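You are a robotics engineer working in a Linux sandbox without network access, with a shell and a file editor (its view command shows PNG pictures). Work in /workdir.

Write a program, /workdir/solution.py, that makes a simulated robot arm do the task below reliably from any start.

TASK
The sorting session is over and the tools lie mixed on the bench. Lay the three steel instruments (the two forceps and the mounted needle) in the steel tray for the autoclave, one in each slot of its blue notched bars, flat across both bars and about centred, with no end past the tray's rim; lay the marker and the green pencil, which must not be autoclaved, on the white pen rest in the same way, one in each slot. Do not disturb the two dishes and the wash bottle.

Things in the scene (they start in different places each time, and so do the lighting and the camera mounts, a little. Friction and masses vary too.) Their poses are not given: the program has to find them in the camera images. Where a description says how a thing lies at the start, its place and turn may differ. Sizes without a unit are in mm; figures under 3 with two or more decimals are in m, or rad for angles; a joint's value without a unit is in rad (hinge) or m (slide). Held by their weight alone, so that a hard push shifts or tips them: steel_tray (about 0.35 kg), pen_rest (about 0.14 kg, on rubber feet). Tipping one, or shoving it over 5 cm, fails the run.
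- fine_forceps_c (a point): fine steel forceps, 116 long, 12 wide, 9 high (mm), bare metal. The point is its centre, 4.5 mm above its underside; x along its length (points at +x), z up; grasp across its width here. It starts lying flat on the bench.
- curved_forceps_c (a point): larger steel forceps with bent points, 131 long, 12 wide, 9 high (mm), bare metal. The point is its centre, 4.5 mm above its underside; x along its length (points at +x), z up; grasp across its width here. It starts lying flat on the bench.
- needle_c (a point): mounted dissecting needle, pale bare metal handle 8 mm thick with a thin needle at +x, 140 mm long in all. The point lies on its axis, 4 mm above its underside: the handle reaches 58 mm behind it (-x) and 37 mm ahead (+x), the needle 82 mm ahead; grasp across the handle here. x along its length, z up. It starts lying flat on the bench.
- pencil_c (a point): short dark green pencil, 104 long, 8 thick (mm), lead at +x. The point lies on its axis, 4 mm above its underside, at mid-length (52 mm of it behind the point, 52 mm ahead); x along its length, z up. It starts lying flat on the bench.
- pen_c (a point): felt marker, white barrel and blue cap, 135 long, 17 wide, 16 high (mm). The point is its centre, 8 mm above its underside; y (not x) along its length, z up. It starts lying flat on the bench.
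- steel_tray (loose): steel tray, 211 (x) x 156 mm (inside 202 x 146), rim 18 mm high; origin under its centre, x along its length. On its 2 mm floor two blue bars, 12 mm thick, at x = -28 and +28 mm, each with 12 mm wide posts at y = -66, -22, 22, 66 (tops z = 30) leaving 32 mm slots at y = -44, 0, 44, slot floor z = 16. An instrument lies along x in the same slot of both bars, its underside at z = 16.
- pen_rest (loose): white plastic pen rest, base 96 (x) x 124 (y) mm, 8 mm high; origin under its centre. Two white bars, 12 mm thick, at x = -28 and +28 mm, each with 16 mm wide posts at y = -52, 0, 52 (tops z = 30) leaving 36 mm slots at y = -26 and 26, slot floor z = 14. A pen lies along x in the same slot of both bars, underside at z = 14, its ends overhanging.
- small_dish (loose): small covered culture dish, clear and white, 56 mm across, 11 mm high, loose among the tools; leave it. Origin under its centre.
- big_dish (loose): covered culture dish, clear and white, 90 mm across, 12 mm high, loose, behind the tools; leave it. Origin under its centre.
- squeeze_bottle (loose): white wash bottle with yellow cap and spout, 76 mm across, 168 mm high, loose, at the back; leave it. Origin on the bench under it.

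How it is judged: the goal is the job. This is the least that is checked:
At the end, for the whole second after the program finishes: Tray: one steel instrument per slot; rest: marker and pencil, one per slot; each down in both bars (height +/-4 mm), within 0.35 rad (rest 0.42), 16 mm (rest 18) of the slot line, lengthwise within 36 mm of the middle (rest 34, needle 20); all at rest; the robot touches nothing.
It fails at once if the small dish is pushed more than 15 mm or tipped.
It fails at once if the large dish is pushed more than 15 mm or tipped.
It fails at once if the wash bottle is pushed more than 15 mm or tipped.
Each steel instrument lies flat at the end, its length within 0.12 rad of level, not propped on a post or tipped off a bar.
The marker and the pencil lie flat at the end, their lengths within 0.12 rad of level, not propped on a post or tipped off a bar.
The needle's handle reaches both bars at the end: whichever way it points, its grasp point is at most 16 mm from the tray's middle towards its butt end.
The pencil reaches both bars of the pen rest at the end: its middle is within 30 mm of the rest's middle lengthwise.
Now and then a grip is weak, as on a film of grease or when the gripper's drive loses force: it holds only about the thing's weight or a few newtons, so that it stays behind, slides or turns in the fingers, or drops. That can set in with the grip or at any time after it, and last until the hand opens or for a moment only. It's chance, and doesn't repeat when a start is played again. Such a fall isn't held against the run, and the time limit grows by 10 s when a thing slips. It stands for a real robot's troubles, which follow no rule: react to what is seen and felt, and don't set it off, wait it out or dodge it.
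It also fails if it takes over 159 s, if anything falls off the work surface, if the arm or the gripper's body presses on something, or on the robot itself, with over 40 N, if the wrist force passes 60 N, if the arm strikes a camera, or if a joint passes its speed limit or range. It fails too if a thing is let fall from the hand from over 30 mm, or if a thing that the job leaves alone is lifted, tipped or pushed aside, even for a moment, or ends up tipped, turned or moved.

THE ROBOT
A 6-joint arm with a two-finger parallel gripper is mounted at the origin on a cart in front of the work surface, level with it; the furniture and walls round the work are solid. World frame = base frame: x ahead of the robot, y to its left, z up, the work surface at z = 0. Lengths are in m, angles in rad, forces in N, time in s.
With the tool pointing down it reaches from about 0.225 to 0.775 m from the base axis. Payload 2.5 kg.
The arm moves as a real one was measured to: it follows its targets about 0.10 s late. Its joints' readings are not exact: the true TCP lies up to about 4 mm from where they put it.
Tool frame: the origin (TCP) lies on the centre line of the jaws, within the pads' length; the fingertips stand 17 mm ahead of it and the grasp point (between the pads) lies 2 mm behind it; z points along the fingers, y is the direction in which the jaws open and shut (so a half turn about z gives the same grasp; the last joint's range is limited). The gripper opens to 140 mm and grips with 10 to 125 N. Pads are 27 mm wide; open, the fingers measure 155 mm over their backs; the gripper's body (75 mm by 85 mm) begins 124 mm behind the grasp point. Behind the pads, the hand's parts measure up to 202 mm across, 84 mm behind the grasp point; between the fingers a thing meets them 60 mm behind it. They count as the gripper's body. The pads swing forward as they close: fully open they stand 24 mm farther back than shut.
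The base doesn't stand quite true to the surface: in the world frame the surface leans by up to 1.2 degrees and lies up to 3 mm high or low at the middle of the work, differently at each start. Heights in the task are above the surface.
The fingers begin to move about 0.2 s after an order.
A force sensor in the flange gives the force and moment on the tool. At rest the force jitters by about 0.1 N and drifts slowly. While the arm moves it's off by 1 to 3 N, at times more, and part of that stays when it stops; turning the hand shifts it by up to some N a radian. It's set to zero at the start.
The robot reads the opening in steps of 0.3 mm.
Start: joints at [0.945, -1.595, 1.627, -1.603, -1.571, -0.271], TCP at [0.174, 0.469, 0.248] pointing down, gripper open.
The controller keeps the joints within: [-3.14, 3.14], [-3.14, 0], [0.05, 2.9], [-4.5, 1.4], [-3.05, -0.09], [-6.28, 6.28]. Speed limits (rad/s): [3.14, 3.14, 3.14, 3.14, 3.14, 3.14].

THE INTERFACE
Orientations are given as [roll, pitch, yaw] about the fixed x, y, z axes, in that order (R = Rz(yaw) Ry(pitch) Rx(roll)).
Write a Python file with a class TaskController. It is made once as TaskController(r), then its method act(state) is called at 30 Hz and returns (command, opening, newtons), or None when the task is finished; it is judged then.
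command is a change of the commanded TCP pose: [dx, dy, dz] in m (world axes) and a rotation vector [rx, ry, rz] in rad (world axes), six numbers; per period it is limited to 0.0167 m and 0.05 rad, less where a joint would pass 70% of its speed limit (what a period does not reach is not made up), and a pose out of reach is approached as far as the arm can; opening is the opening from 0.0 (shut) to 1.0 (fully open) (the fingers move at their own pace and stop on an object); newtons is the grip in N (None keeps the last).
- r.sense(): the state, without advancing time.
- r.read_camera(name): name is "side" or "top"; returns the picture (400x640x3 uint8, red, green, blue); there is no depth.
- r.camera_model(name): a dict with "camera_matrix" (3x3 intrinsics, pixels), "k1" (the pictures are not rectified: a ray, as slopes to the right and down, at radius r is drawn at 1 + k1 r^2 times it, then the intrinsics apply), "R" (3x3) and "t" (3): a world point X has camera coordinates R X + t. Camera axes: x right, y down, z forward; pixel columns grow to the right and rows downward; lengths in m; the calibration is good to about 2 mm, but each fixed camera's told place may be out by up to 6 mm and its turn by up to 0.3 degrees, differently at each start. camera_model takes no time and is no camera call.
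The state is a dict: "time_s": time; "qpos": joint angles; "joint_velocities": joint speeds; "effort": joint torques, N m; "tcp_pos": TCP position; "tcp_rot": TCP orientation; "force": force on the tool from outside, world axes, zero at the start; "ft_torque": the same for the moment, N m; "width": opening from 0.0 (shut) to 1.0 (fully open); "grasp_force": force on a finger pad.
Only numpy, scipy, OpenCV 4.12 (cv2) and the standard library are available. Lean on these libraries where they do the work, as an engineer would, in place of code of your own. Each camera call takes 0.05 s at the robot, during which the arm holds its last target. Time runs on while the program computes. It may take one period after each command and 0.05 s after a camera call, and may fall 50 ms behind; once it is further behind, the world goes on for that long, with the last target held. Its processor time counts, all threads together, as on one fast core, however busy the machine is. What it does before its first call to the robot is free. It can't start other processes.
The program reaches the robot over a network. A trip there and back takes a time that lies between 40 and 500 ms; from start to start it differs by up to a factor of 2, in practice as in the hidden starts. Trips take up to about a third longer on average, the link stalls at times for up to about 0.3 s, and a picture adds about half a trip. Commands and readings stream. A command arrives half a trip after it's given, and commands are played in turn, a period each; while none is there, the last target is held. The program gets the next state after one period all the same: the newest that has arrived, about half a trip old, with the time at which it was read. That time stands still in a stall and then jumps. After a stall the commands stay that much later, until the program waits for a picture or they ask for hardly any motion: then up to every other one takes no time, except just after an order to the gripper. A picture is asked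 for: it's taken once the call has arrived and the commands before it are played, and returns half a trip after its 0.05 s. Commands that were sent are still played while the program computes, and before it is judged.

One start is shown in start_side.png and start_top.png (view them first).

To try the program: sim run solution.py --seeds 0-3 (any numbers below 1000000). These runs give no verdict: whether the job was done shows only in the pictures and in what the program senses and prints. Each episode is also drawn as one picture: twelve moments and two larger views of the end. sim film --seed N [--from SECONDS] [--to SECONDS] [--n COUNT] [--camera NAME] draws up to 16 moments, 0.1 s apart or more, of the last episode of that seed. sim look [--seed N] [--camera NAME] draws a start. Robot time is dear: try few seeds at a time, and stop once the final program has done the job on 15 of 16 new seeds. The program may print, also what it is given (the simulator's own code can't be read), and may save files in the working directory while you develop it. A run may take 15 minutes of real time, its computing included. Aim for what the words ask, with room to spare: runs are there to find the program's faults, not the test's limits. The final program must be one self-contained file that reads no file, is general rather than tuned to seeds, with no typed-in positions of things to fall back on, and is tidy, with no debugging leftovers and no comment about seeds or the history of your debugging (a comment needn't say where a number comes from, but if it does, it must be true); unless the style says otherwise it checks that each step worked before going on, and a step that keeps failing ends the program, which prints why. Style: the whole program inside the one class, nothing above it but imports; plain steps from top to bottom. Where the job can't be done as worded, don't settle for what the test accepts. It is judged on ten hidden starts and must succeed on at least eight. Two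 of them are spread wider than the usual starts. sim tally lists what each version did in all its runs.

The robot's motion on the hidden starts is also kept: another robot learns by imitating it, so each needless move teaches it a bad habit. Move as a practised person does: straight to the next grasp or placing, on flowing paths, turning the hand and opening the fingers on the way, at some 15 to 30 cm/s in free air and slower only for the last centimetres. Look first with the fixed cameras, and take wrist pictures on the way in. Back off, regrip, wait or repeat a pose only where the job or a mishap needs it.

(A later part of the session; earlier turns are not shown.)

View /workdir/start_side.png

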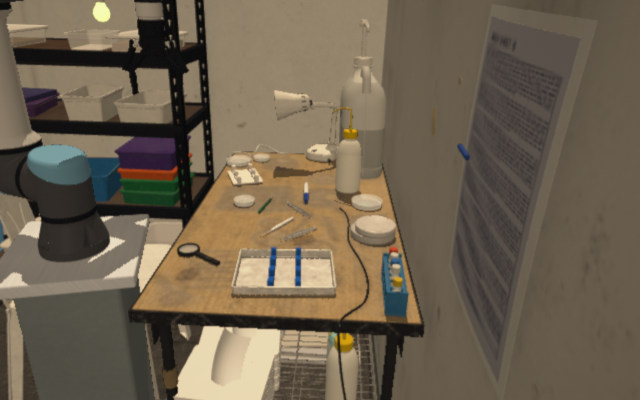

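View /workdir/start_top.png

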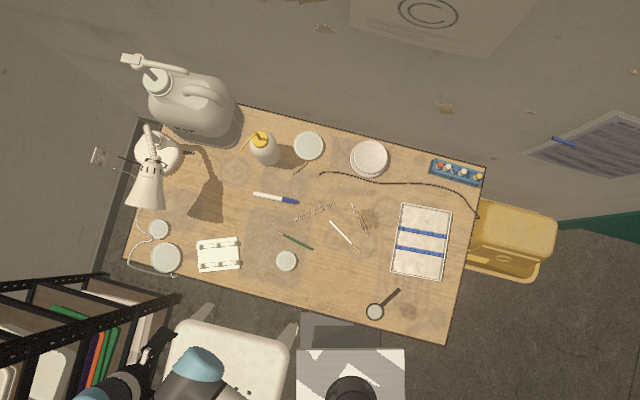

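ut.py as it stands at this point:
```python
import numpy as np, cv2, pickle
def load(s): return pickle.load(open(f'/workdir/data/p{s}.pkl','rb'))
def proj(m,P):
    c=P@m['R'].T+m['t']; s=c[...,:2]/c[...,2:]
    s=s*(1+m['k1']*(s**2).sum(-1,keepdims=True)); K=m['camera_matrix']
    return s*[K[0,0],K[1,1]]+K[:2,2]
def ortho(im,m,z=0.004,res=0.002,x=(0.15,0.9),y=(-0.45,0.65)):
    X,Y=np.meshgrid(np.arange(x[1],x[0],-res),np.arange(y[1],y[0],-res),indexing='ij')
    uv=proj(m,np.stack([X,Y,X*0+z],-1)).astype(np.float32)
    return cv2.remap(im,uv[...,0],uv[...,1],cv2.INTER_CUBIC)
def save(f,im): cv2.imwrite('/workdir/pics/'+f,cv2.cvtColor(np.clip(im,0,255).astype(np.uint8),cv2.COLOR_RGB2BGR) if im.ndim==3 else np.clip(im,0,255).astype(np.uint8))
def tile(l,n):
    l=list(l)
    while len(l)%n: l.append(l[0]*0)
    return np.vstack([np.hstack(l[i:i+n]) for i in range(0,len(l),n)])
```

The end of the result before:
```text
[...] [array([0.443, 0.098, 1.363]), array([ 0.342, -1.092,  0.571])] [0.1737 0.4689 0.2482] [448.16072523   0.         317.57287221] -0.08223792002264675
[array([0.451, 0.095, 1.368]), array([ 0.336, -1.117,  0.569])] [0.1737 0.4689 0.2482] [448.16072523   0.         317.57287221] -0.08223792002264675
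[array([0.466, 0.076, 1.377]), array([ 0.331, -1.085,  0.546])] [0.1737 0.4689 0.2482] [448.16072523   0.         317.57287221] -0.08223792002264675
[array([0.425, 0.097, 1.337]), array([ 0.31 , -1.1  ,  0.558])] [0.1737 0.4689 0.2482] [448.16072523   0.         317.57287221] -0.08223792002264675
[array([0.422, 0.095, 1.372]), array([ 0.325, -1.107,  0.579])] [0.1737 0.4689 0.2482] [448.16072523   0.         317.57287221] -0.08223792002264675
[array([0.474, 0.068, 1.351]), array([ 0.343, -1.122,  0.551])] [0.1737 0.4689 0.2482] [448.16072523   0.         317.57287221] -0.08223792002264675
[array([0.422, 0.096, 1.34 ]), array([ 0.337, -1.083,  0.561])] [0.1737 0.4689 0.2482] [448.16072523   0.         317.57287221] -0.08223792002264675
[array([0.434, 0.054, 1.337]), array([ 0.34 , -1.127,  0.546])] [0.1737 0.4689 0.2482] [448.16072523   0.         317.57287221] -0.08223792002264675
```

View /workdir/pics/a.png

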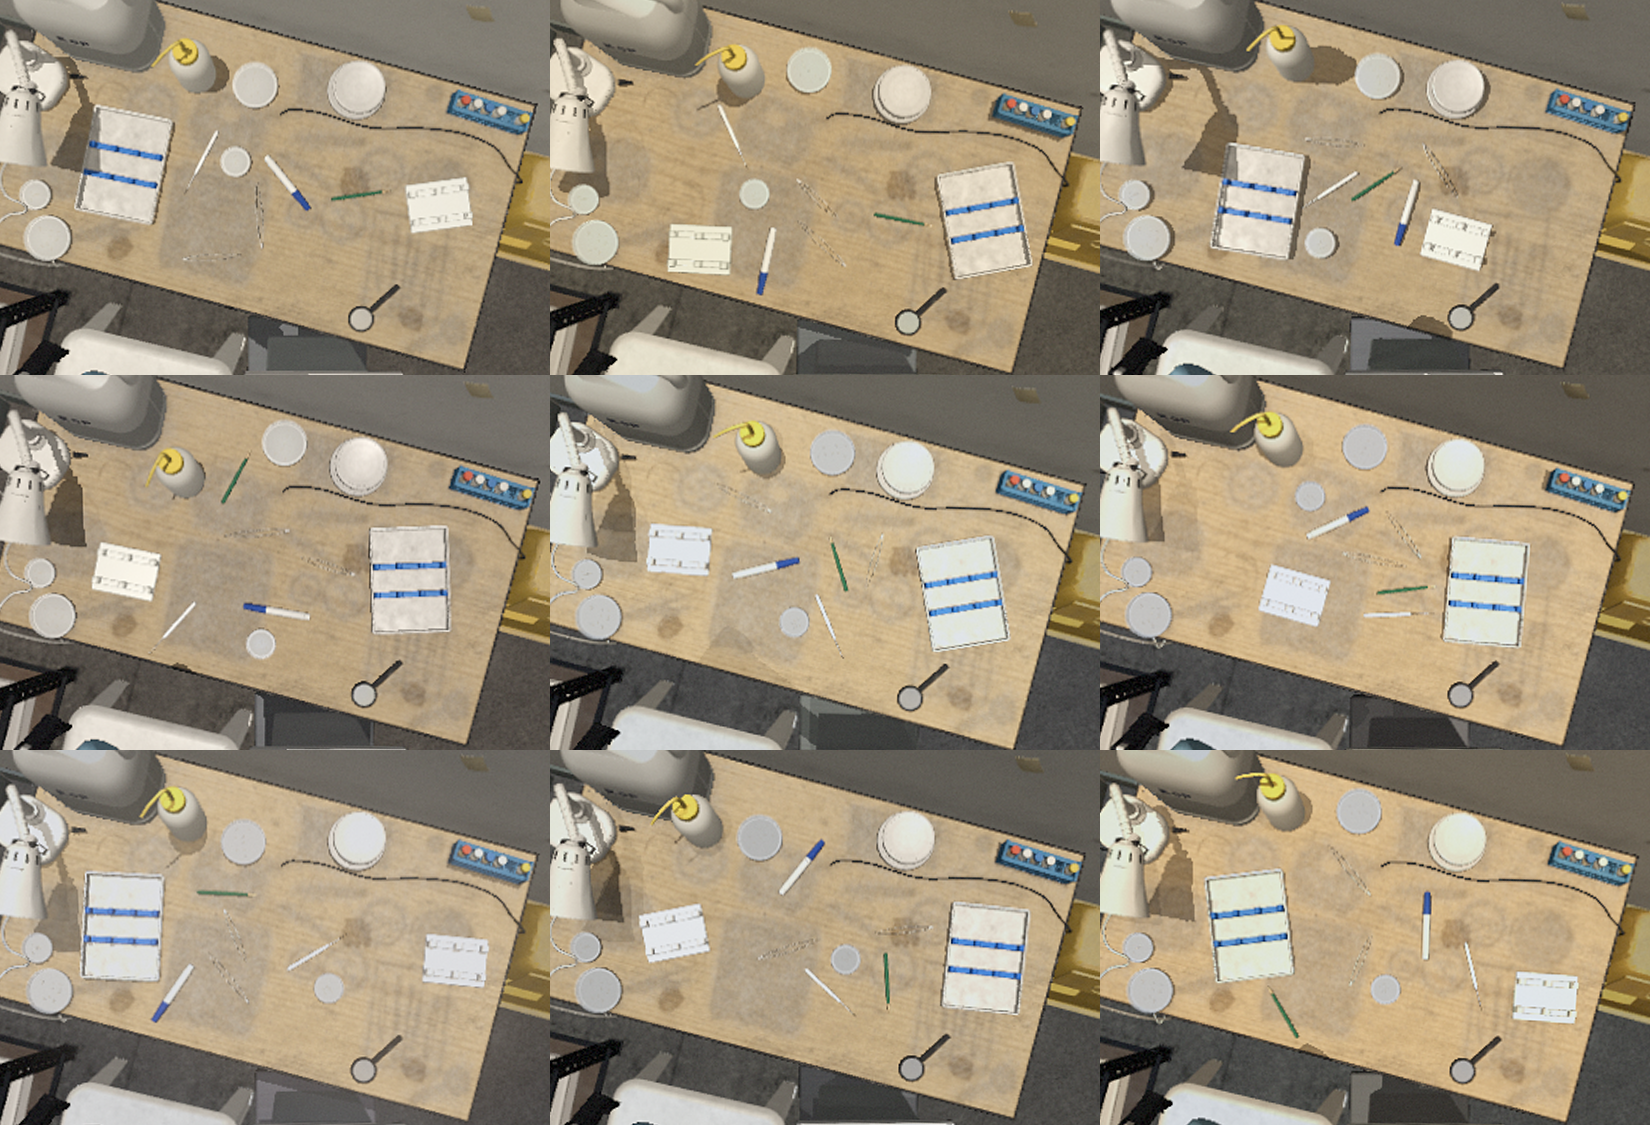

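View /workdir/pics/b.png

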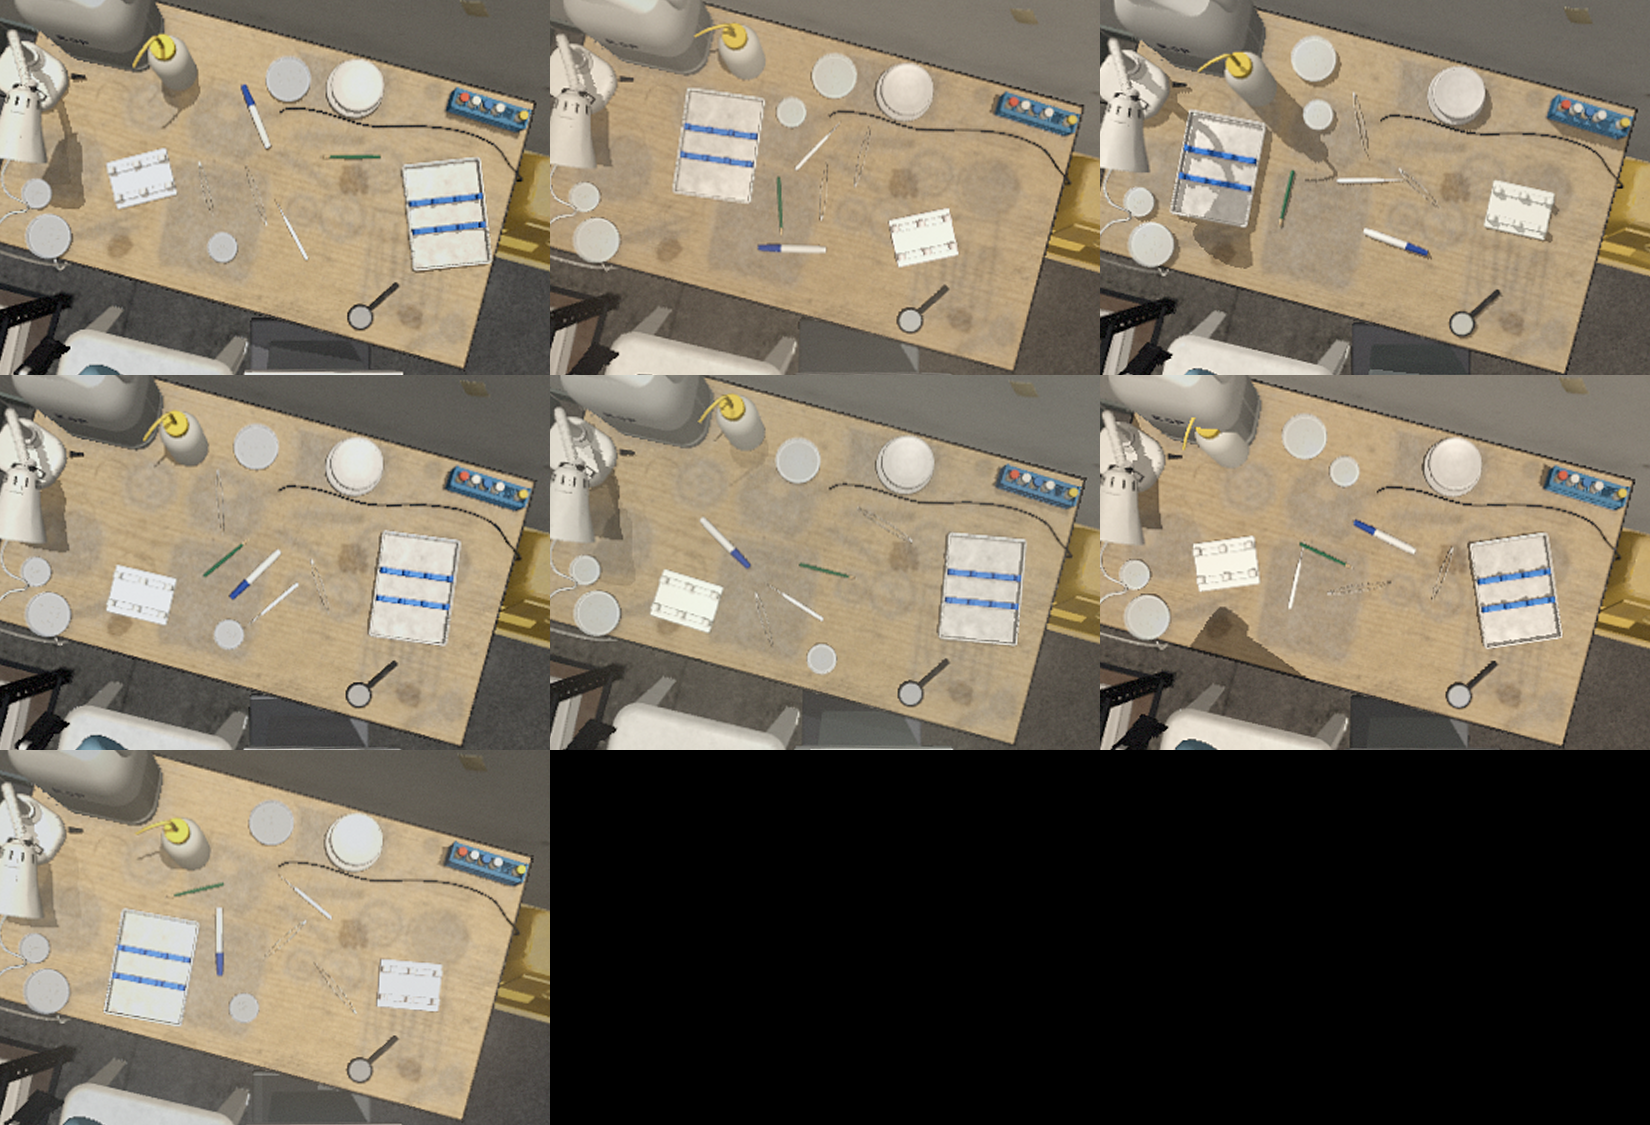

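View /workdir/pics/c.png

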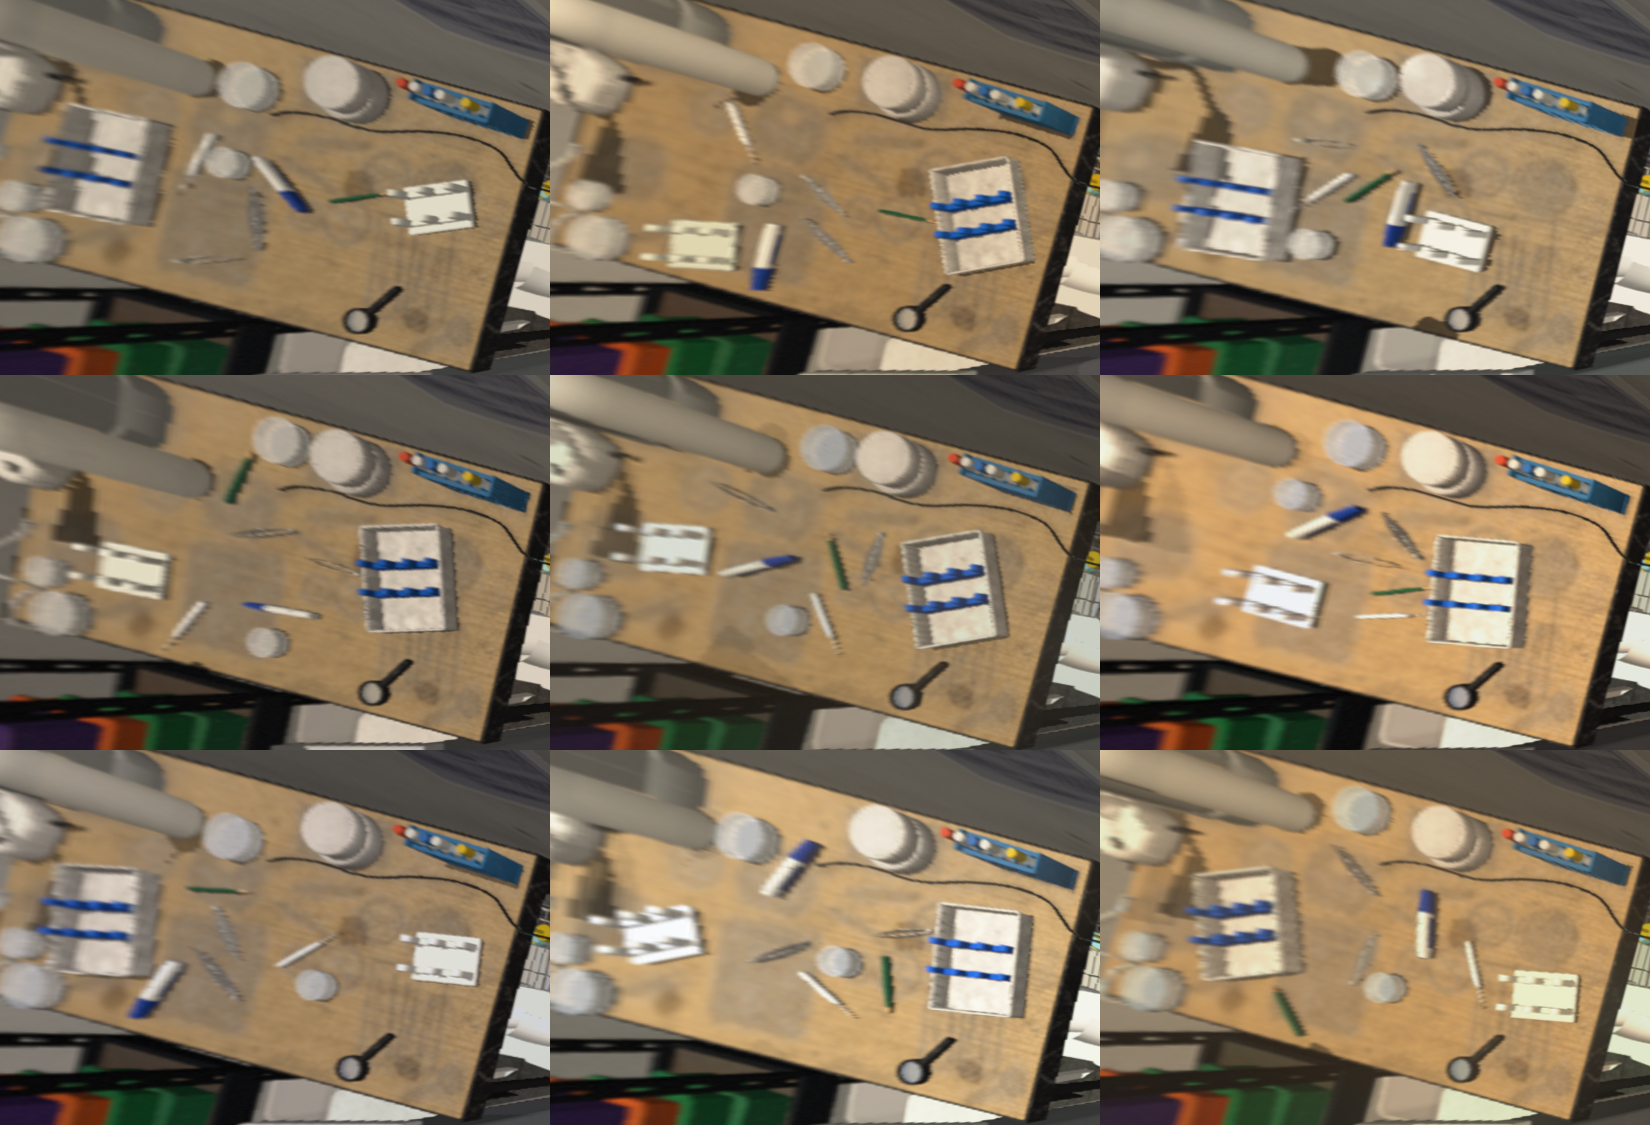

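```bash
cd /workdir; cat > f1.py <<'E'
from ut import *
out=[]
for s in (4,5,11,15):
    d=load(s); row=[]
    kw=dict(x=(0.27,0.83),y=(-0.25,0.55),res=0.002)
    im=d['top'][0].astype(np.float32)+8; L=np.log(im)
    g=np.log(im@np.float32([.3,.59,.11]))
    hp=np.abs(g-cv2.medianBlur(g,5))
    out.append(ortho(hp,d['top_m'],**kw)*1200)
    c=L[...,2]-L[...,0]
    out.append(ortho(c,d['top_m'],**kw)*350+230)
    c=L[...,1]-L[...,0]
    out.append(ortho(c,d['top_m'],**kw)*350+130)
    L=np.log(d['side'][0].astype(np.float32)+8)
    c=L[...,2]-L[...,0]
    out.append(ortho(c,d['side_m'],**kw)*350+280)
save('a.png',tile(out,4))
d=load(0)
def ray(m,uv):
    s=cv2.undistortPoints(np.float64([[uv]]),m['camera_matrix'],np.array([m['k1'],0,0,0]))[0,0]
    v=m['R'].T@[*s,1]; return -m['R'].T@m['t'],v/np.linalg.norm(v)
save('b.png',np.hstack([cv2.resize(d['top'][0][40:300,100:300],None,fx=3,fy=3),cv2.resize(d['side'][0][0:260,100:400],None,fx=3,fy=3)]))
E
python3 f1.py
```

View /workdir/pics/a.png

View /workdir/pics/b.png

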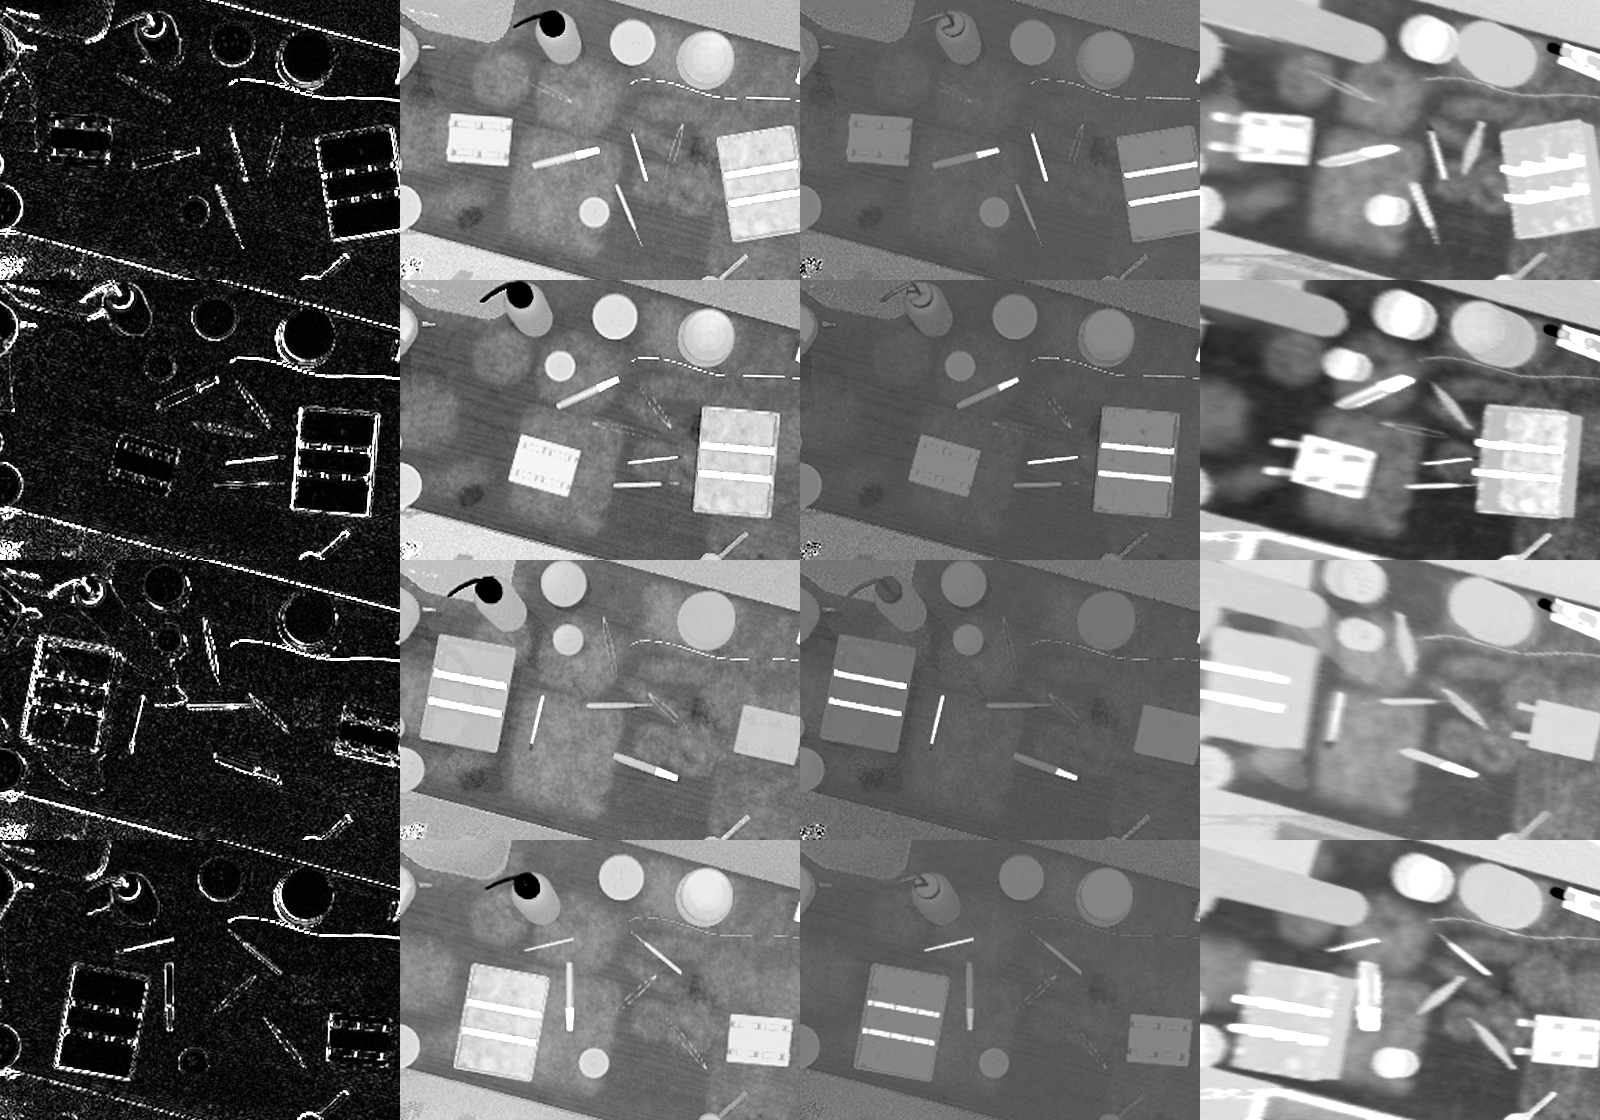

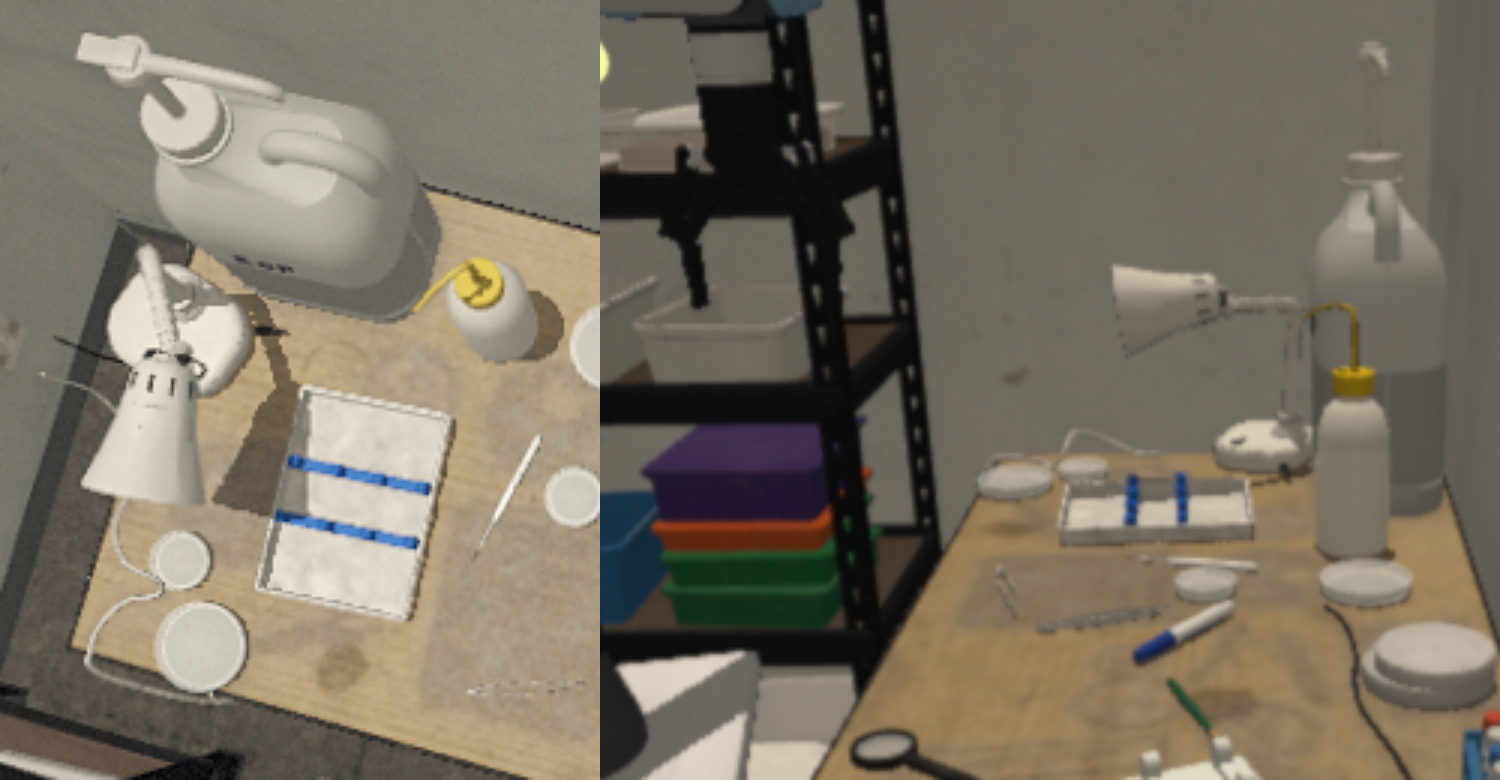

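```bash
cd /workdir; cat >> ut.py <<'E'
def ray(m,uv):
    s=cv2.undistortPoints(np.float64([[uv]]),m['camera_matrix'],np.array([m['k1'],0,0,0]))[0,0]
    v=m['R'].T@[*s,1]; return -m['R'].T@m['t'],v/np.linalg.norm(v)
def tri(d,a,b):
    A=0;B=0
    for m,uv in ((d['top_m'],a),(d['side_m'],b)):
        o,v=ray(m,uv);P=np.eye(3)-np.outer(v,v);A=A+P;B=B+P@o
    return np.linalg.solve(A,B)
E
python3 -c "
from ut import *
d=load(0)
T=lambda x,y:(100+x/3,40+y/3); S=lambda x,y:(100+(x-600)/3,y/3)
print('lamp mouth',tri(d,T(143,497),S(1120,310)),'lamp back',tri(d,T(165,365),S(1220,298)),'cap',tri(d,T(478,281),S(1354,372)),'spout tip',tri(d,T(415,310),S(1305,318)),'spout top',tri(d,T(462,265),S(1340,306)))
"
cat > exp.py <<'E'
import numpy as np, cv2, pickle
from scipy.spatial.transform import Rotation as Ro
class TaskController:
    def __init__(s,r):
        s.r=r; s.st=r.sense(); s.p=s.st['tcp_pos'].copy(); s.yaw=s.st['tcp_rot'][2]; s.o=1.; s.g=s.run(); s.log=[]; s.d={n+'_m':r.camera_model(n) for n in('top','side')}; s.d['pics']=[]
    def act(s,st):
        s.st=st; s.log.append((st,s.p.copy(),s.o)); c=next(s.g,None)
        if c is None:
            s.d['log']=s.log; pickle.dump(s.d,open('/workdir/data/exp.pkl','wb')); return None
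        return c,s.o,40
    def mv(s,p,yaw,T):
        p0,y0=s.p.copy(),s.yaw; n=int(T*30)
        for i in range(1,n+1):
            u=i/n;u=u*u*(3-2*u); q=p0+(np.array(p)-p0)*u; y=y0+(yaw-y0)*u
            c=[*(q-s.p),0,0,y-s.yaw]; s.p=q;s.yaw=y; yield c
    def wait(s,T):
        for i in range(int(T*30)): yield [0]*6
    def pic(s): s.d['pics'].append((s.st,s.r.read_camera('top'),s.r.read_camera('side')))
    def run(s):
        yield from s.mv([.40,-.07,.15],np.pi/2,3)
        yield from s.mv([.40,-.07,.04],np.pi/2,1)
        for o in (1,.3,.2,0):
            s.o=o; yield from s.wait(1.3); s.pic()
        s.o=.2; yield from s.wait(.6)
        f=s.st['force'][2]
        while s.st['force'][2]-f<4:
            s.p=s.p-[0,0,.008/30]; yield [0,0,-.008/30,0,0,0]
        yield from s.wait(.6)
        for i in range(30):
            s.p=s.p+[0,0,.004/30]; yield [0,0,.004/30,0,0,0]
        yield from s.wait(.3);s.pic()
        yield from s.mv(s.p+[0,0,.01],0,1.6)
        yield from s.wait(.3);s.pic()
E
sim run exp.py --seeds 0-0; python3 -c "
from ut import *
np.set_printoptions(precision=4,suppress=True,linewidth=150)
d=pickle.load(open('data/exp.pkl','rb'))
for i,(st,p,o) in enumerate(d['log']):
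  if i%6==0 or st['force'][2]>2: print(i,round(st['time_s'],3),p,st['tcp_pos'],st['force'].round(1),o,round(st['width'],3),round(st['grasp_force'],1))
save('a.png',tile([cv2.resize(p[2][120:270,190:310],None,fx=4,fy=4,interpolation=cv2.INTER_CUBIC)*1.5 for p in d['pics']],3))
save('b.png',cv2.resize(d['pics'][4][1],None,fx=2,fy=2))
"
```

View /workdir/pics/a.png

View /workdir/pics/b.png

```text
lamp mouth [0.55657134 0.53825537 0.21129776] lamp back [0.67063519 0.52022287 0.22048458] cap [0.74936298 0.25376012 0.18937881] spout tip [0.71197539 0.30003666 0.23762069] spout top [0.74119038 0.25889841 0.25661545]
seed 0: ran (19.58 s)
  peaks (forces smoothed over 0.04 s; joint_speed as a share of its limit): {'wrist_N': 50.04, 'joint_speed': 0.46}
seed 0 drawn, picture: /workdir/pics/film_17_0.png
1 run
0 0.0 [0.1737 0.4689 0.2482] [0.1737 0.4689 0.2482] [0. 0. 0.] 1.0 1.001 0.0
6 0.167 [0.1766 0.462  0.2469] [0.174  0.4681 0.2481] [-0.3  0.7  0.4] 1.0 1.001 0.0
12 0.375 [0.1847 0.4427 0.2434] [0.1784 0.4576 0.2461] [-0.2 -0.   0.6] 1.0 1.001 0.0
18 0.558 [0.1972 0.4128 0.238 ] [0.1852 0.4416 0.2432] [-1.1  1.4 -0.4] 1.0 1.001 0.0
24 0.775 [0.2134 0.3743 0.231 ] [0.1991 0.4087 0.2373] [-1.8  1.   0.4] 1.0 1.001 0.0
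30 0.975 [0.2324 0.3292 0.2227] [0.2149 0.3711 0.2305] [-1.8  0.8 -0.2] 1.0 1.001 0.0
36 1.175 [0.2534 0.2792 0.2136] [0.2341 0.3257 0.2222] [-1.3  0.3 -0. ] 1.0 1.001 0.0
42 1.375 [0.2755 0.2263 0.204 ] [0.2552 0.2756 0.2131] [-1.8  1.5 -0.8] 1.0 1.001 0.0
48 1.575 [0.2981 0.1725 0.1942] [0.2774 0.2227 0.2034] [-2.4  1.   0. ] 1.0 1.001 0.0
54 1.775 [0.3203 0.1197 0.1846] [0.3    0.169  0.1936] [-2.8  1.5 -0.1] 1.0 1.001 0.0
60 1.958 [0.3413 0.0697 0.1755] [0.3203 0.1207 0.1847] [-2.2 -0.1 -0.2] 1.0 1.001 0.0
66 2.175 [0.3603 0.0245 0.1672] [0.3429 0.0667 0.1749] [-4.   0.5 -0.1] 1.0 1.001 0.0
72 2.375 [ 0.3765 -0.014   0.1602] [0.3616 0.0219 0.1668] [-4.2  0.2 -0. ] 1.0 1.001 0.0
78 2.567 [ 0.389  -0.0438  0.1548] [ 0.3768 -0.0146  0.1601] [-3.6  0.1  0.2] 1.0 1.001 0.0
84 2.775 [ 0.3971 -0.0631  0.1513] [ 0.3896 -0.0452  0.1545] [-3.6  0.4 -0.9] 1.0 1.001 0.0
90 2.967 [ 0.4  -0.07  0.15] [ 0.3971 -0.0631  0.1512] [-3.9  0.5  0.3] 1.0 1.001 0.0
96 3.167 [ 0.4    -0.07    0.1386] [ 0.3999 -0.0698  0.1497] [-4.4  0.3 -0. ] 1.0 1.001 0.0
102 3.367 [ 0.4    -0.07    0.1113] [ 0.4002 -0.0701  0.1376] [-4.3 -0.6  0.9] 1.0 1.001 0.0
108 3.575 [ 0.4    -0.07    0.0787] [ 0.4002 -0.0701  0.109 ] [-4.  -0.   0.3] 1.0 1.001 0.0
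114 3.767 [ 0.4    -0.07    0.0514] [ 0.4001 -0.07    0.078 ] [-4.  -0.3  0.5] 1.0 1.001 0.0
120 3.975 [ 0.4  -0.07  0.04] [ 0.3999 -0.07    0.0504] [-4.   0.  -0.3] 1.0 1.001 0.0
126 4.175 [ 0.4  -0.07  0.04] [ 0.3999 -0.0699  0.0403] [-4.1  0.3  0.1] 1 1.001 0.0
132 4.367 [ 0.4  -0.07  0.04] [ 0.4  -0.07  0.04] [-3.9  0.3  0.1] 1 1.001 0.0
138 4.567 [ 0.4  -0.07  0.04] [ 0.4  -0.07  0.04] [-3.9  0.2  0.2] 1 1.001 0.0
144 4.775 [ 0.4  -0.07  0.04] [ 0.4  -0.07  0.04] [-4.1  0.1  0.2] 1 1.001 0.0
150 4.975 [ 0.4  -0.07  0.04] [ 0.4  -0.07  0.04] [-4.   0.1 -0. ] 1 1.001 0.0
156 5.175 [ 0.4  -0.07  0.04] [ 0.4  -0.07  0.04] [-4.1  0.2  0.2] 1 1.001 0.0
162 5.667 [ 0.4  -0.07  0.04] [ 0.4  -0.07  0.04] [-4.   0.2  0.4] 0.3 1.001 0.0
168 5.867 [ 0.4  -0.07  0.04] [ 0.4  -0.07  0.04] [-3.8  0.2  0. ] 0.3 0.958 0.0
174 6.067 [ 0.4  -0.07  0.04] [ 0.4  -0.07  0.04] [-3.9  0.1  0.2] 0.3 0.602 0.0
180 6.267 [ 0.4  -0.07  0.04] [ 0.4  -0.07  0.04] [-3.9 -0.1  0.2] 0.3 0.301 0.0
186 6.458 [ 0.4  -0.07  0.04] [ 0.4  -0.07  0.04] [-4.   0.1  0.1] 0.3 0.299 0.0
192 6.675 [ 0.4  -0.07  0.04] [ 0.4  -0.07  0.04] [-4.   0.2  0.4] 0.3 0.299 0.0
198 6.867 [ 0.4  -0.07  0.04] [ 0.4  -0.07  0.04] [-4.   0.2  0.1] 0.3 0.299 0.0
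204 7.35 [ 0.4  -0.07  0.04] [ 0.4  -0.07  0.04] [-3.8  0.5  0.4] 0.2 0.299 0.0
210 7.558 [ 0.4  -0.07  0.04] [ 0.4  -0.07  0.04] [-3.8  0.1  0.2] 0.2 0.199 0.0
216 7.758 [ 0.4  -0.07  0.04] [ 0.4  -0.07  0.04] [-3.8  0.3  0.1] 0.2 0.199 0.0
222 7.958 [ 0.4  -0.07  0.04] [ 0.4  -0.07  0.04] [-3.9  0.2  0.2] 0.2 0.199 0.0
228 8.15 [ 0.4  -0.07  0.04] [ 0.4  -0.07  0.04] [-3.8  0.4  0.3] 0.2 0.199 0.0
234 8.358 [ 0.4  -0.07  0.04] [ 0.4  -0.07  0.04] [-3.9  0.1  0.2] 0.2 0.199 0.0
240 8.85 [ 0.4  -0.07  0.04] [ 0.4  -0.07  0.04] [-3.8  0.2  0.2] 0 0.199 0.0
246 9.058 [ 0.4  -0.07  0.04] [ 0.4  -0.07  0.04] [-3.9  0.3  0.2] 0 0.143 0.0
252 9.242 [ 0.4  -0.07  0.04] [ 0.4  -0.07  0.04] [-4.   0.2  0.2] 0 0.0 0.0
258 9.442 [ 0.4  -0.07  0.04] [ 0.4  -0.07  0.04] [-4.   0.2  0.5] 0 0.0 0.0
264 9.658 [ 0.4  -0.07  0.04] [ 0.4  -0.07  0.04] [-3.9  0.   0.2] 0 0.0 0.0
270 9.858 [ 0.4  -0.07  0.04] [ 0.4  -0.07  0.04] [-4.2  0.2  0.1] 0 0.0 0.0
276 10.05 [ 0.4  -0.07  0.04] [ 0.4  -0.07  0.04] [-4.   0.   0.1] 0 0.0 0.0
282 10.542 [ 0.4  -0.07  0.04] [ 0.4  -0.07  0.04] [-3.8  0.2  0.3] 0.2 0.0 0.0
288 10.733 [ 0.4  -0.07  0.04] [ 0.4  -0.07  0.04] [-4.   0.1 -0.1] 0.2 0.192 0.0
294 10.95 [ 0.4  -0.07  0.04] [ 0.4  -0.07  0.04] [-3.9  0.2  0.3] 0.2 0.199 0.0
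300 11.142 [ 0.4    -0.07    0.0384] [ 0.4    -0.07    0.0397] [-4.4 -0.1  0.5] 0.2 0.199 0.0
306 11.342 [ 0.4    -0.07    0.0368] [ 0.4    -0.07    0.0382] [-4.3  0.3 -0. ] 0.2 0.199 0.0
312 11.542 [ 0.4    -0.07    0.0352] [ 0.4    -0.07    0.0366] [-4.1  0.1  0.2] 0.2 0.199 0.0
318 11.742 [ 0.4    -0.07    0.0336] [ 0.4   -0.07   0.035] [-3.9 -0.1  0.4] 0.2 0.199 0.0
324 11.95 [ 0.4   -0.07   0.032] [ 0.4    -0.07    0.0333] [-3.5  0.1  0.1] 0.2 0.199 0.0
330 12.15 [ 0.4    -0.07    0.0304] [ 0.4    -0.07    0.0317] [-3.7  0.1  0.3] 0.2 0.199 0.0
336 12.35 [ 0.4    -0.07    0.0288] [ 0.4    -0.07    0.0301] [-4.   0.4  0.4] 0.2 0.199 0.0
342 12.542 [ 0.4    -0.07    0.0272] [ 0.4    -0.07    0.0286] [-3.9  0.2  0.4] 0.2 0.199 0.0
348 12.733 [ 0.4    -0.07    0.0256] [ 0.4   -0.07   0.027] [-4.3  0.2  0.4] 0.2 0.199 0.0
354 12.942 [ 0.4   -0.07   0.024] [ 0.4    -0.07    0.0254] [-4.  -0.   0.4] 0.2 0.199 0.0
360 13.142 [ 0.4    -0.07    0.0224] [ 0.4    -0.07    0.0238] [-3.8 -0.   0.6] 0.2 0.199 0.0
366 13.35 [ 0.4    -0.07    0.0208] [ 0.4    -0.07    0.0221] [-4.2 -0.   0.6] 0.2 0.199 0.0
372 13.55 [ 0.4    -0.07    0.0192] [ 0.4    -0.07    0.0205] [-4.3  0.4  0.4] 0.2 0.199 0.0
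378 13.733 [ 0.4    -0.07    0.0176] [ 0.4   -0.07   0.019] [-3.8  0.2  0.5] 0.2 0.199 0.0
381 13.833 [ 0.4    -0.07    0.0168] [ 0.4    -0.07    0.0183] [-6.4  1.1  9. ] 0.2 0.199 4.3
382 13.883 [ 0.4    -0.07    0.0168] [ 0.4001 -0.07    0.0181] [-12.    4.2  23.7] 0.2 0.199 11.7
383 13.908 [ 0.4    -0.07    0.0168] [ 0.4002 -0.0701  0.0181] [-14.6   5.5  30.6] 0.2 0.199 14.9
384 13.95 [ 0.4    -0.07    0.0168] [ 0.4002 -0.0701  0.018 ] [-18.9   7.6  41. ] 0.2 0.199 20.2
385 13.983 [ 0.4    -0.07    0.0168] [ 0.4003 -0.0701  0.018 ] [-20.8   8.6  46.1] 0.2 0.199 22.7
386 14.008 [ 0.4    -0.07    0.0168] [ 0.4003 -0.0701  0.018 ] [-21.5   8.9  47. ] 0.2 0.199 23.2
387 14.033 [ 0.4    -0.07    0.0168] [ 0.4003 -0.0701  0.018 ] [-21.6   9.   47.2] 0.2 0.199 23.2
388 14.083 [ 0.4    -0.07    0.0168] [ 0.4003 -0.0701  0.018 ] [-21.7   8.9  46.9] 0.2 0.199 23.1
389 14.108 [ 0.4    -0.07    0.0168] [ 0.4003 -0.0701  0.018 ] [-21.7   9.   46.8] 0.2 0.199 23.1
390 14.15 [ 0.4    -0.07    0.0168] [ 0.4003 -0.0701  0.018 ] [-21.7   9.   46.7] 0.2 0.199 23.0
391 14.183 [ 0.4    -0.07    0.0168] [ 0.4003 -0.0701  0.018 ] [-21.5   8.8  46.6] 0.2 0.199 23.0
392 14.208 [ 0.4    -0.07    0.0168] [ 0.4003 -0.0701  0.018 ] [-21.6   8.8  46.8] 0.2 0.199 23.0
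393 14.233 [ 0.4    -0.07    0.0168] [ 0.4003 -0.0701  0.018 ] [-21.6   8.7  46.7] 0.2 0.199 23.0
394 14.283 [ 0.4    -0.07    0.0168] [ 0.4003 -0.0701  0.018 ] [-21.7   8.9  46.4] 0.2 0.199 22.9
395 14.308 [ 0.4    -0.07    0.0168] [ 0.4003 -0.0701  0.018 ] [-21.5   8.7  46.5] 0.2 0.199 22.9
396 14.342 [ 0.4    -0.07    0.0168] [ 0.4003 -0.0701  0.018 ] [-21.7   8.8  46.5] 0.2 0.199 22.9
397 14.383 [ 0.4    -0.07    0.0168] [ 0.4003 -0.0701  0.018 ] [-21.7   8.8  46.3] 0.2 0.199 22.9
398 14.408 [ 0.4    -0.07    0.0168] [ 0.4003 -0.0701  0.018 ] [-21.8   9.   46.5] 0.2 0.199 22.9
399 14.45 [ 0.4    -0.07    0.0168] [ 0.4003 -0.0701  0.018 ] [-21.7   8.7  46.5] 0.2 0.199 22.9
400 14.475 [ 0.4    -0.07    0.0169] [ 0.4003 -0.0701  0.018 ] [-21.6   8.8  46.5] 0.2 0.199 22.9
401 14.5 [ 0.4    -0.07    0.0171] [ 0.4003 -0.0701  0.018 ] [-21.6   9.   46.4] 0.2 0.199 22.9
402 14.533 [ 0.4    -0.07    0.0172] [ 0.4003 -0.0701  0.018 ] [-21.3   8.8  46.7] 0.2 0.199 22.9
403 14.583 [ 0.4    -0.07    0.0173] [ 0.4003 -0.0701  0.018 ] [-20.9   8.7  44.4] 0.2 0.199 22.0
404 14.6 [ 0.4    -0.07    0.0175] [ 0.4003 -0.0701  0.018 ] [-20.3   8.4  43.1] 0.2 0.199 21.2
405 14.642 [ 0.4    -0.07    0.0176] [ 0.4002 -0.0701  0.018 ] [-18.7   7.   37.7] 0.2 0.199 18.7
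406 14.683 [ 0.4    -0.07    0.0177] [ 0.4002 -0.07    0.0181] [-17.    6.5  32.7] 0.2 0.199 16.1
407 14.717 [ 0.4    -0.07    0.0179] [ 0.4002 -0.07    0.0181] [-15.4   5.5  28.8] 0.2 0.199 14.1
408 14.75 [ 0.4   -0.07   0.018] [ 0.4002 -0.07    0.0181] [-14.    4.7  24.6] 0.2 0.199 12.1
409 14.783 [ 0.4    -0.07    0.0181] [ 0.4001 -0.07    0.0182] [-12.4   4.1  20.7] 0.2 0.199 10.1
410 14.8 [ 0.4    -0.07    0.0183] [ 0.4001 -0.07    0.0182] [-11.6   3.6  18.6] 0.2 0.199 9.1
411 14.842 [ 0.4    -0.07    0.0184] [ 0.4001 -0.07    0.0182] [-9.8  2.7 13.8] 0.2 0.199 6.7
412 14.883 [ 0.4    -0.07    0.0185] [ 0.4001 -0.07    0.0183] [-8.1  1.9  9.2] 0.2 0.199 4.5
413 14.908 [ 0.4    -0.07    0.0187] [ 0.4    -0.07    0.0183] [-7.1  1.6  6.6] 0.2 0.199 3.2
414 14.942 [ 0.4    -0.07    0.0188] [ 0.4    -0.07    0.0183] [-5.8  0.7  3.5] 0.2 0.199 1.6
420 15.15 [ 0.4    -0.07    0.0196] [ 0.4   -0.07   0.019] [-4.7  0.2  0.1] 0.2 0.199 0.0
426 15.342 [ 0.4    -0.07    0.0204] [ 0.4    -0.07    0.0197] [-4.3  0.1 -0.1] 0.2 0.199 0.0
432 15.542 [ 0.4    -0.07    0.0208] [ 0.4    -0.07    0.0205] [-4.3 -0.1 -0.1] 0.2 0.199 0.0
438 15.742 [ 0.4    -0.07    0.0208] [ 0.4    -0.07    0.0208] [-3.9  0.  -0.2] 0.2 0.199 0.0
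444 16.242 [ 0.4    -0.07    0.0212] [ 0.4    -0.07    0.0209] [-3.9 -0.   0.1] 0.2 0.199 0.0
450 16.4 [ 0.4    -0.07    0.0224] [ 0.4    -0.07    0.0213] [-3.8 -0.1 -0.2] 0.2 0.199 0.0
456 16.633 [ 0.4   -0.07   0.024] [ 0.4    -0.07    0.0224] [-1.2  0.5 -0.4] 0.2 0.199 0.0
462 16.825 [ 0.4    -0.07    0.0258] [ 0.4    -0.07    0.0239] [1.8 0.2 0.3] 0.2 0.199 0.0
468 17.042 [ 0.4    -0.07    0.0276] [ 0.4    -0.07    0.0259] [ 4.3 -2.3  0.3] 0.2 0.199 0.0
474 17.233 [ 0.4    -0.07    0.0292] [ 0.4    -0.07    0.0276] [ 6.9 -4.5 -0.3] 0.2 0.199 0.0
480 17.433 [ 0.4    -0.07    0.0304] [ 0.4    -0.07    0.0292] [ 7.9 -6.6 -1.1] 0.2 0.199 0.0
486 17.633 [ 0.4    -0.07    0.0308] [ 0.4    -0.07    0.0303] [ 8.9 -7.7 -0.9] 0.2 0.199 0.0
492 17.842 [ 0.4    -0.07    0.0308] [ 0.4    -0.07    0.0308] [ 8.9 -8.6 -0.4] 0.2 0.199 0.0
```

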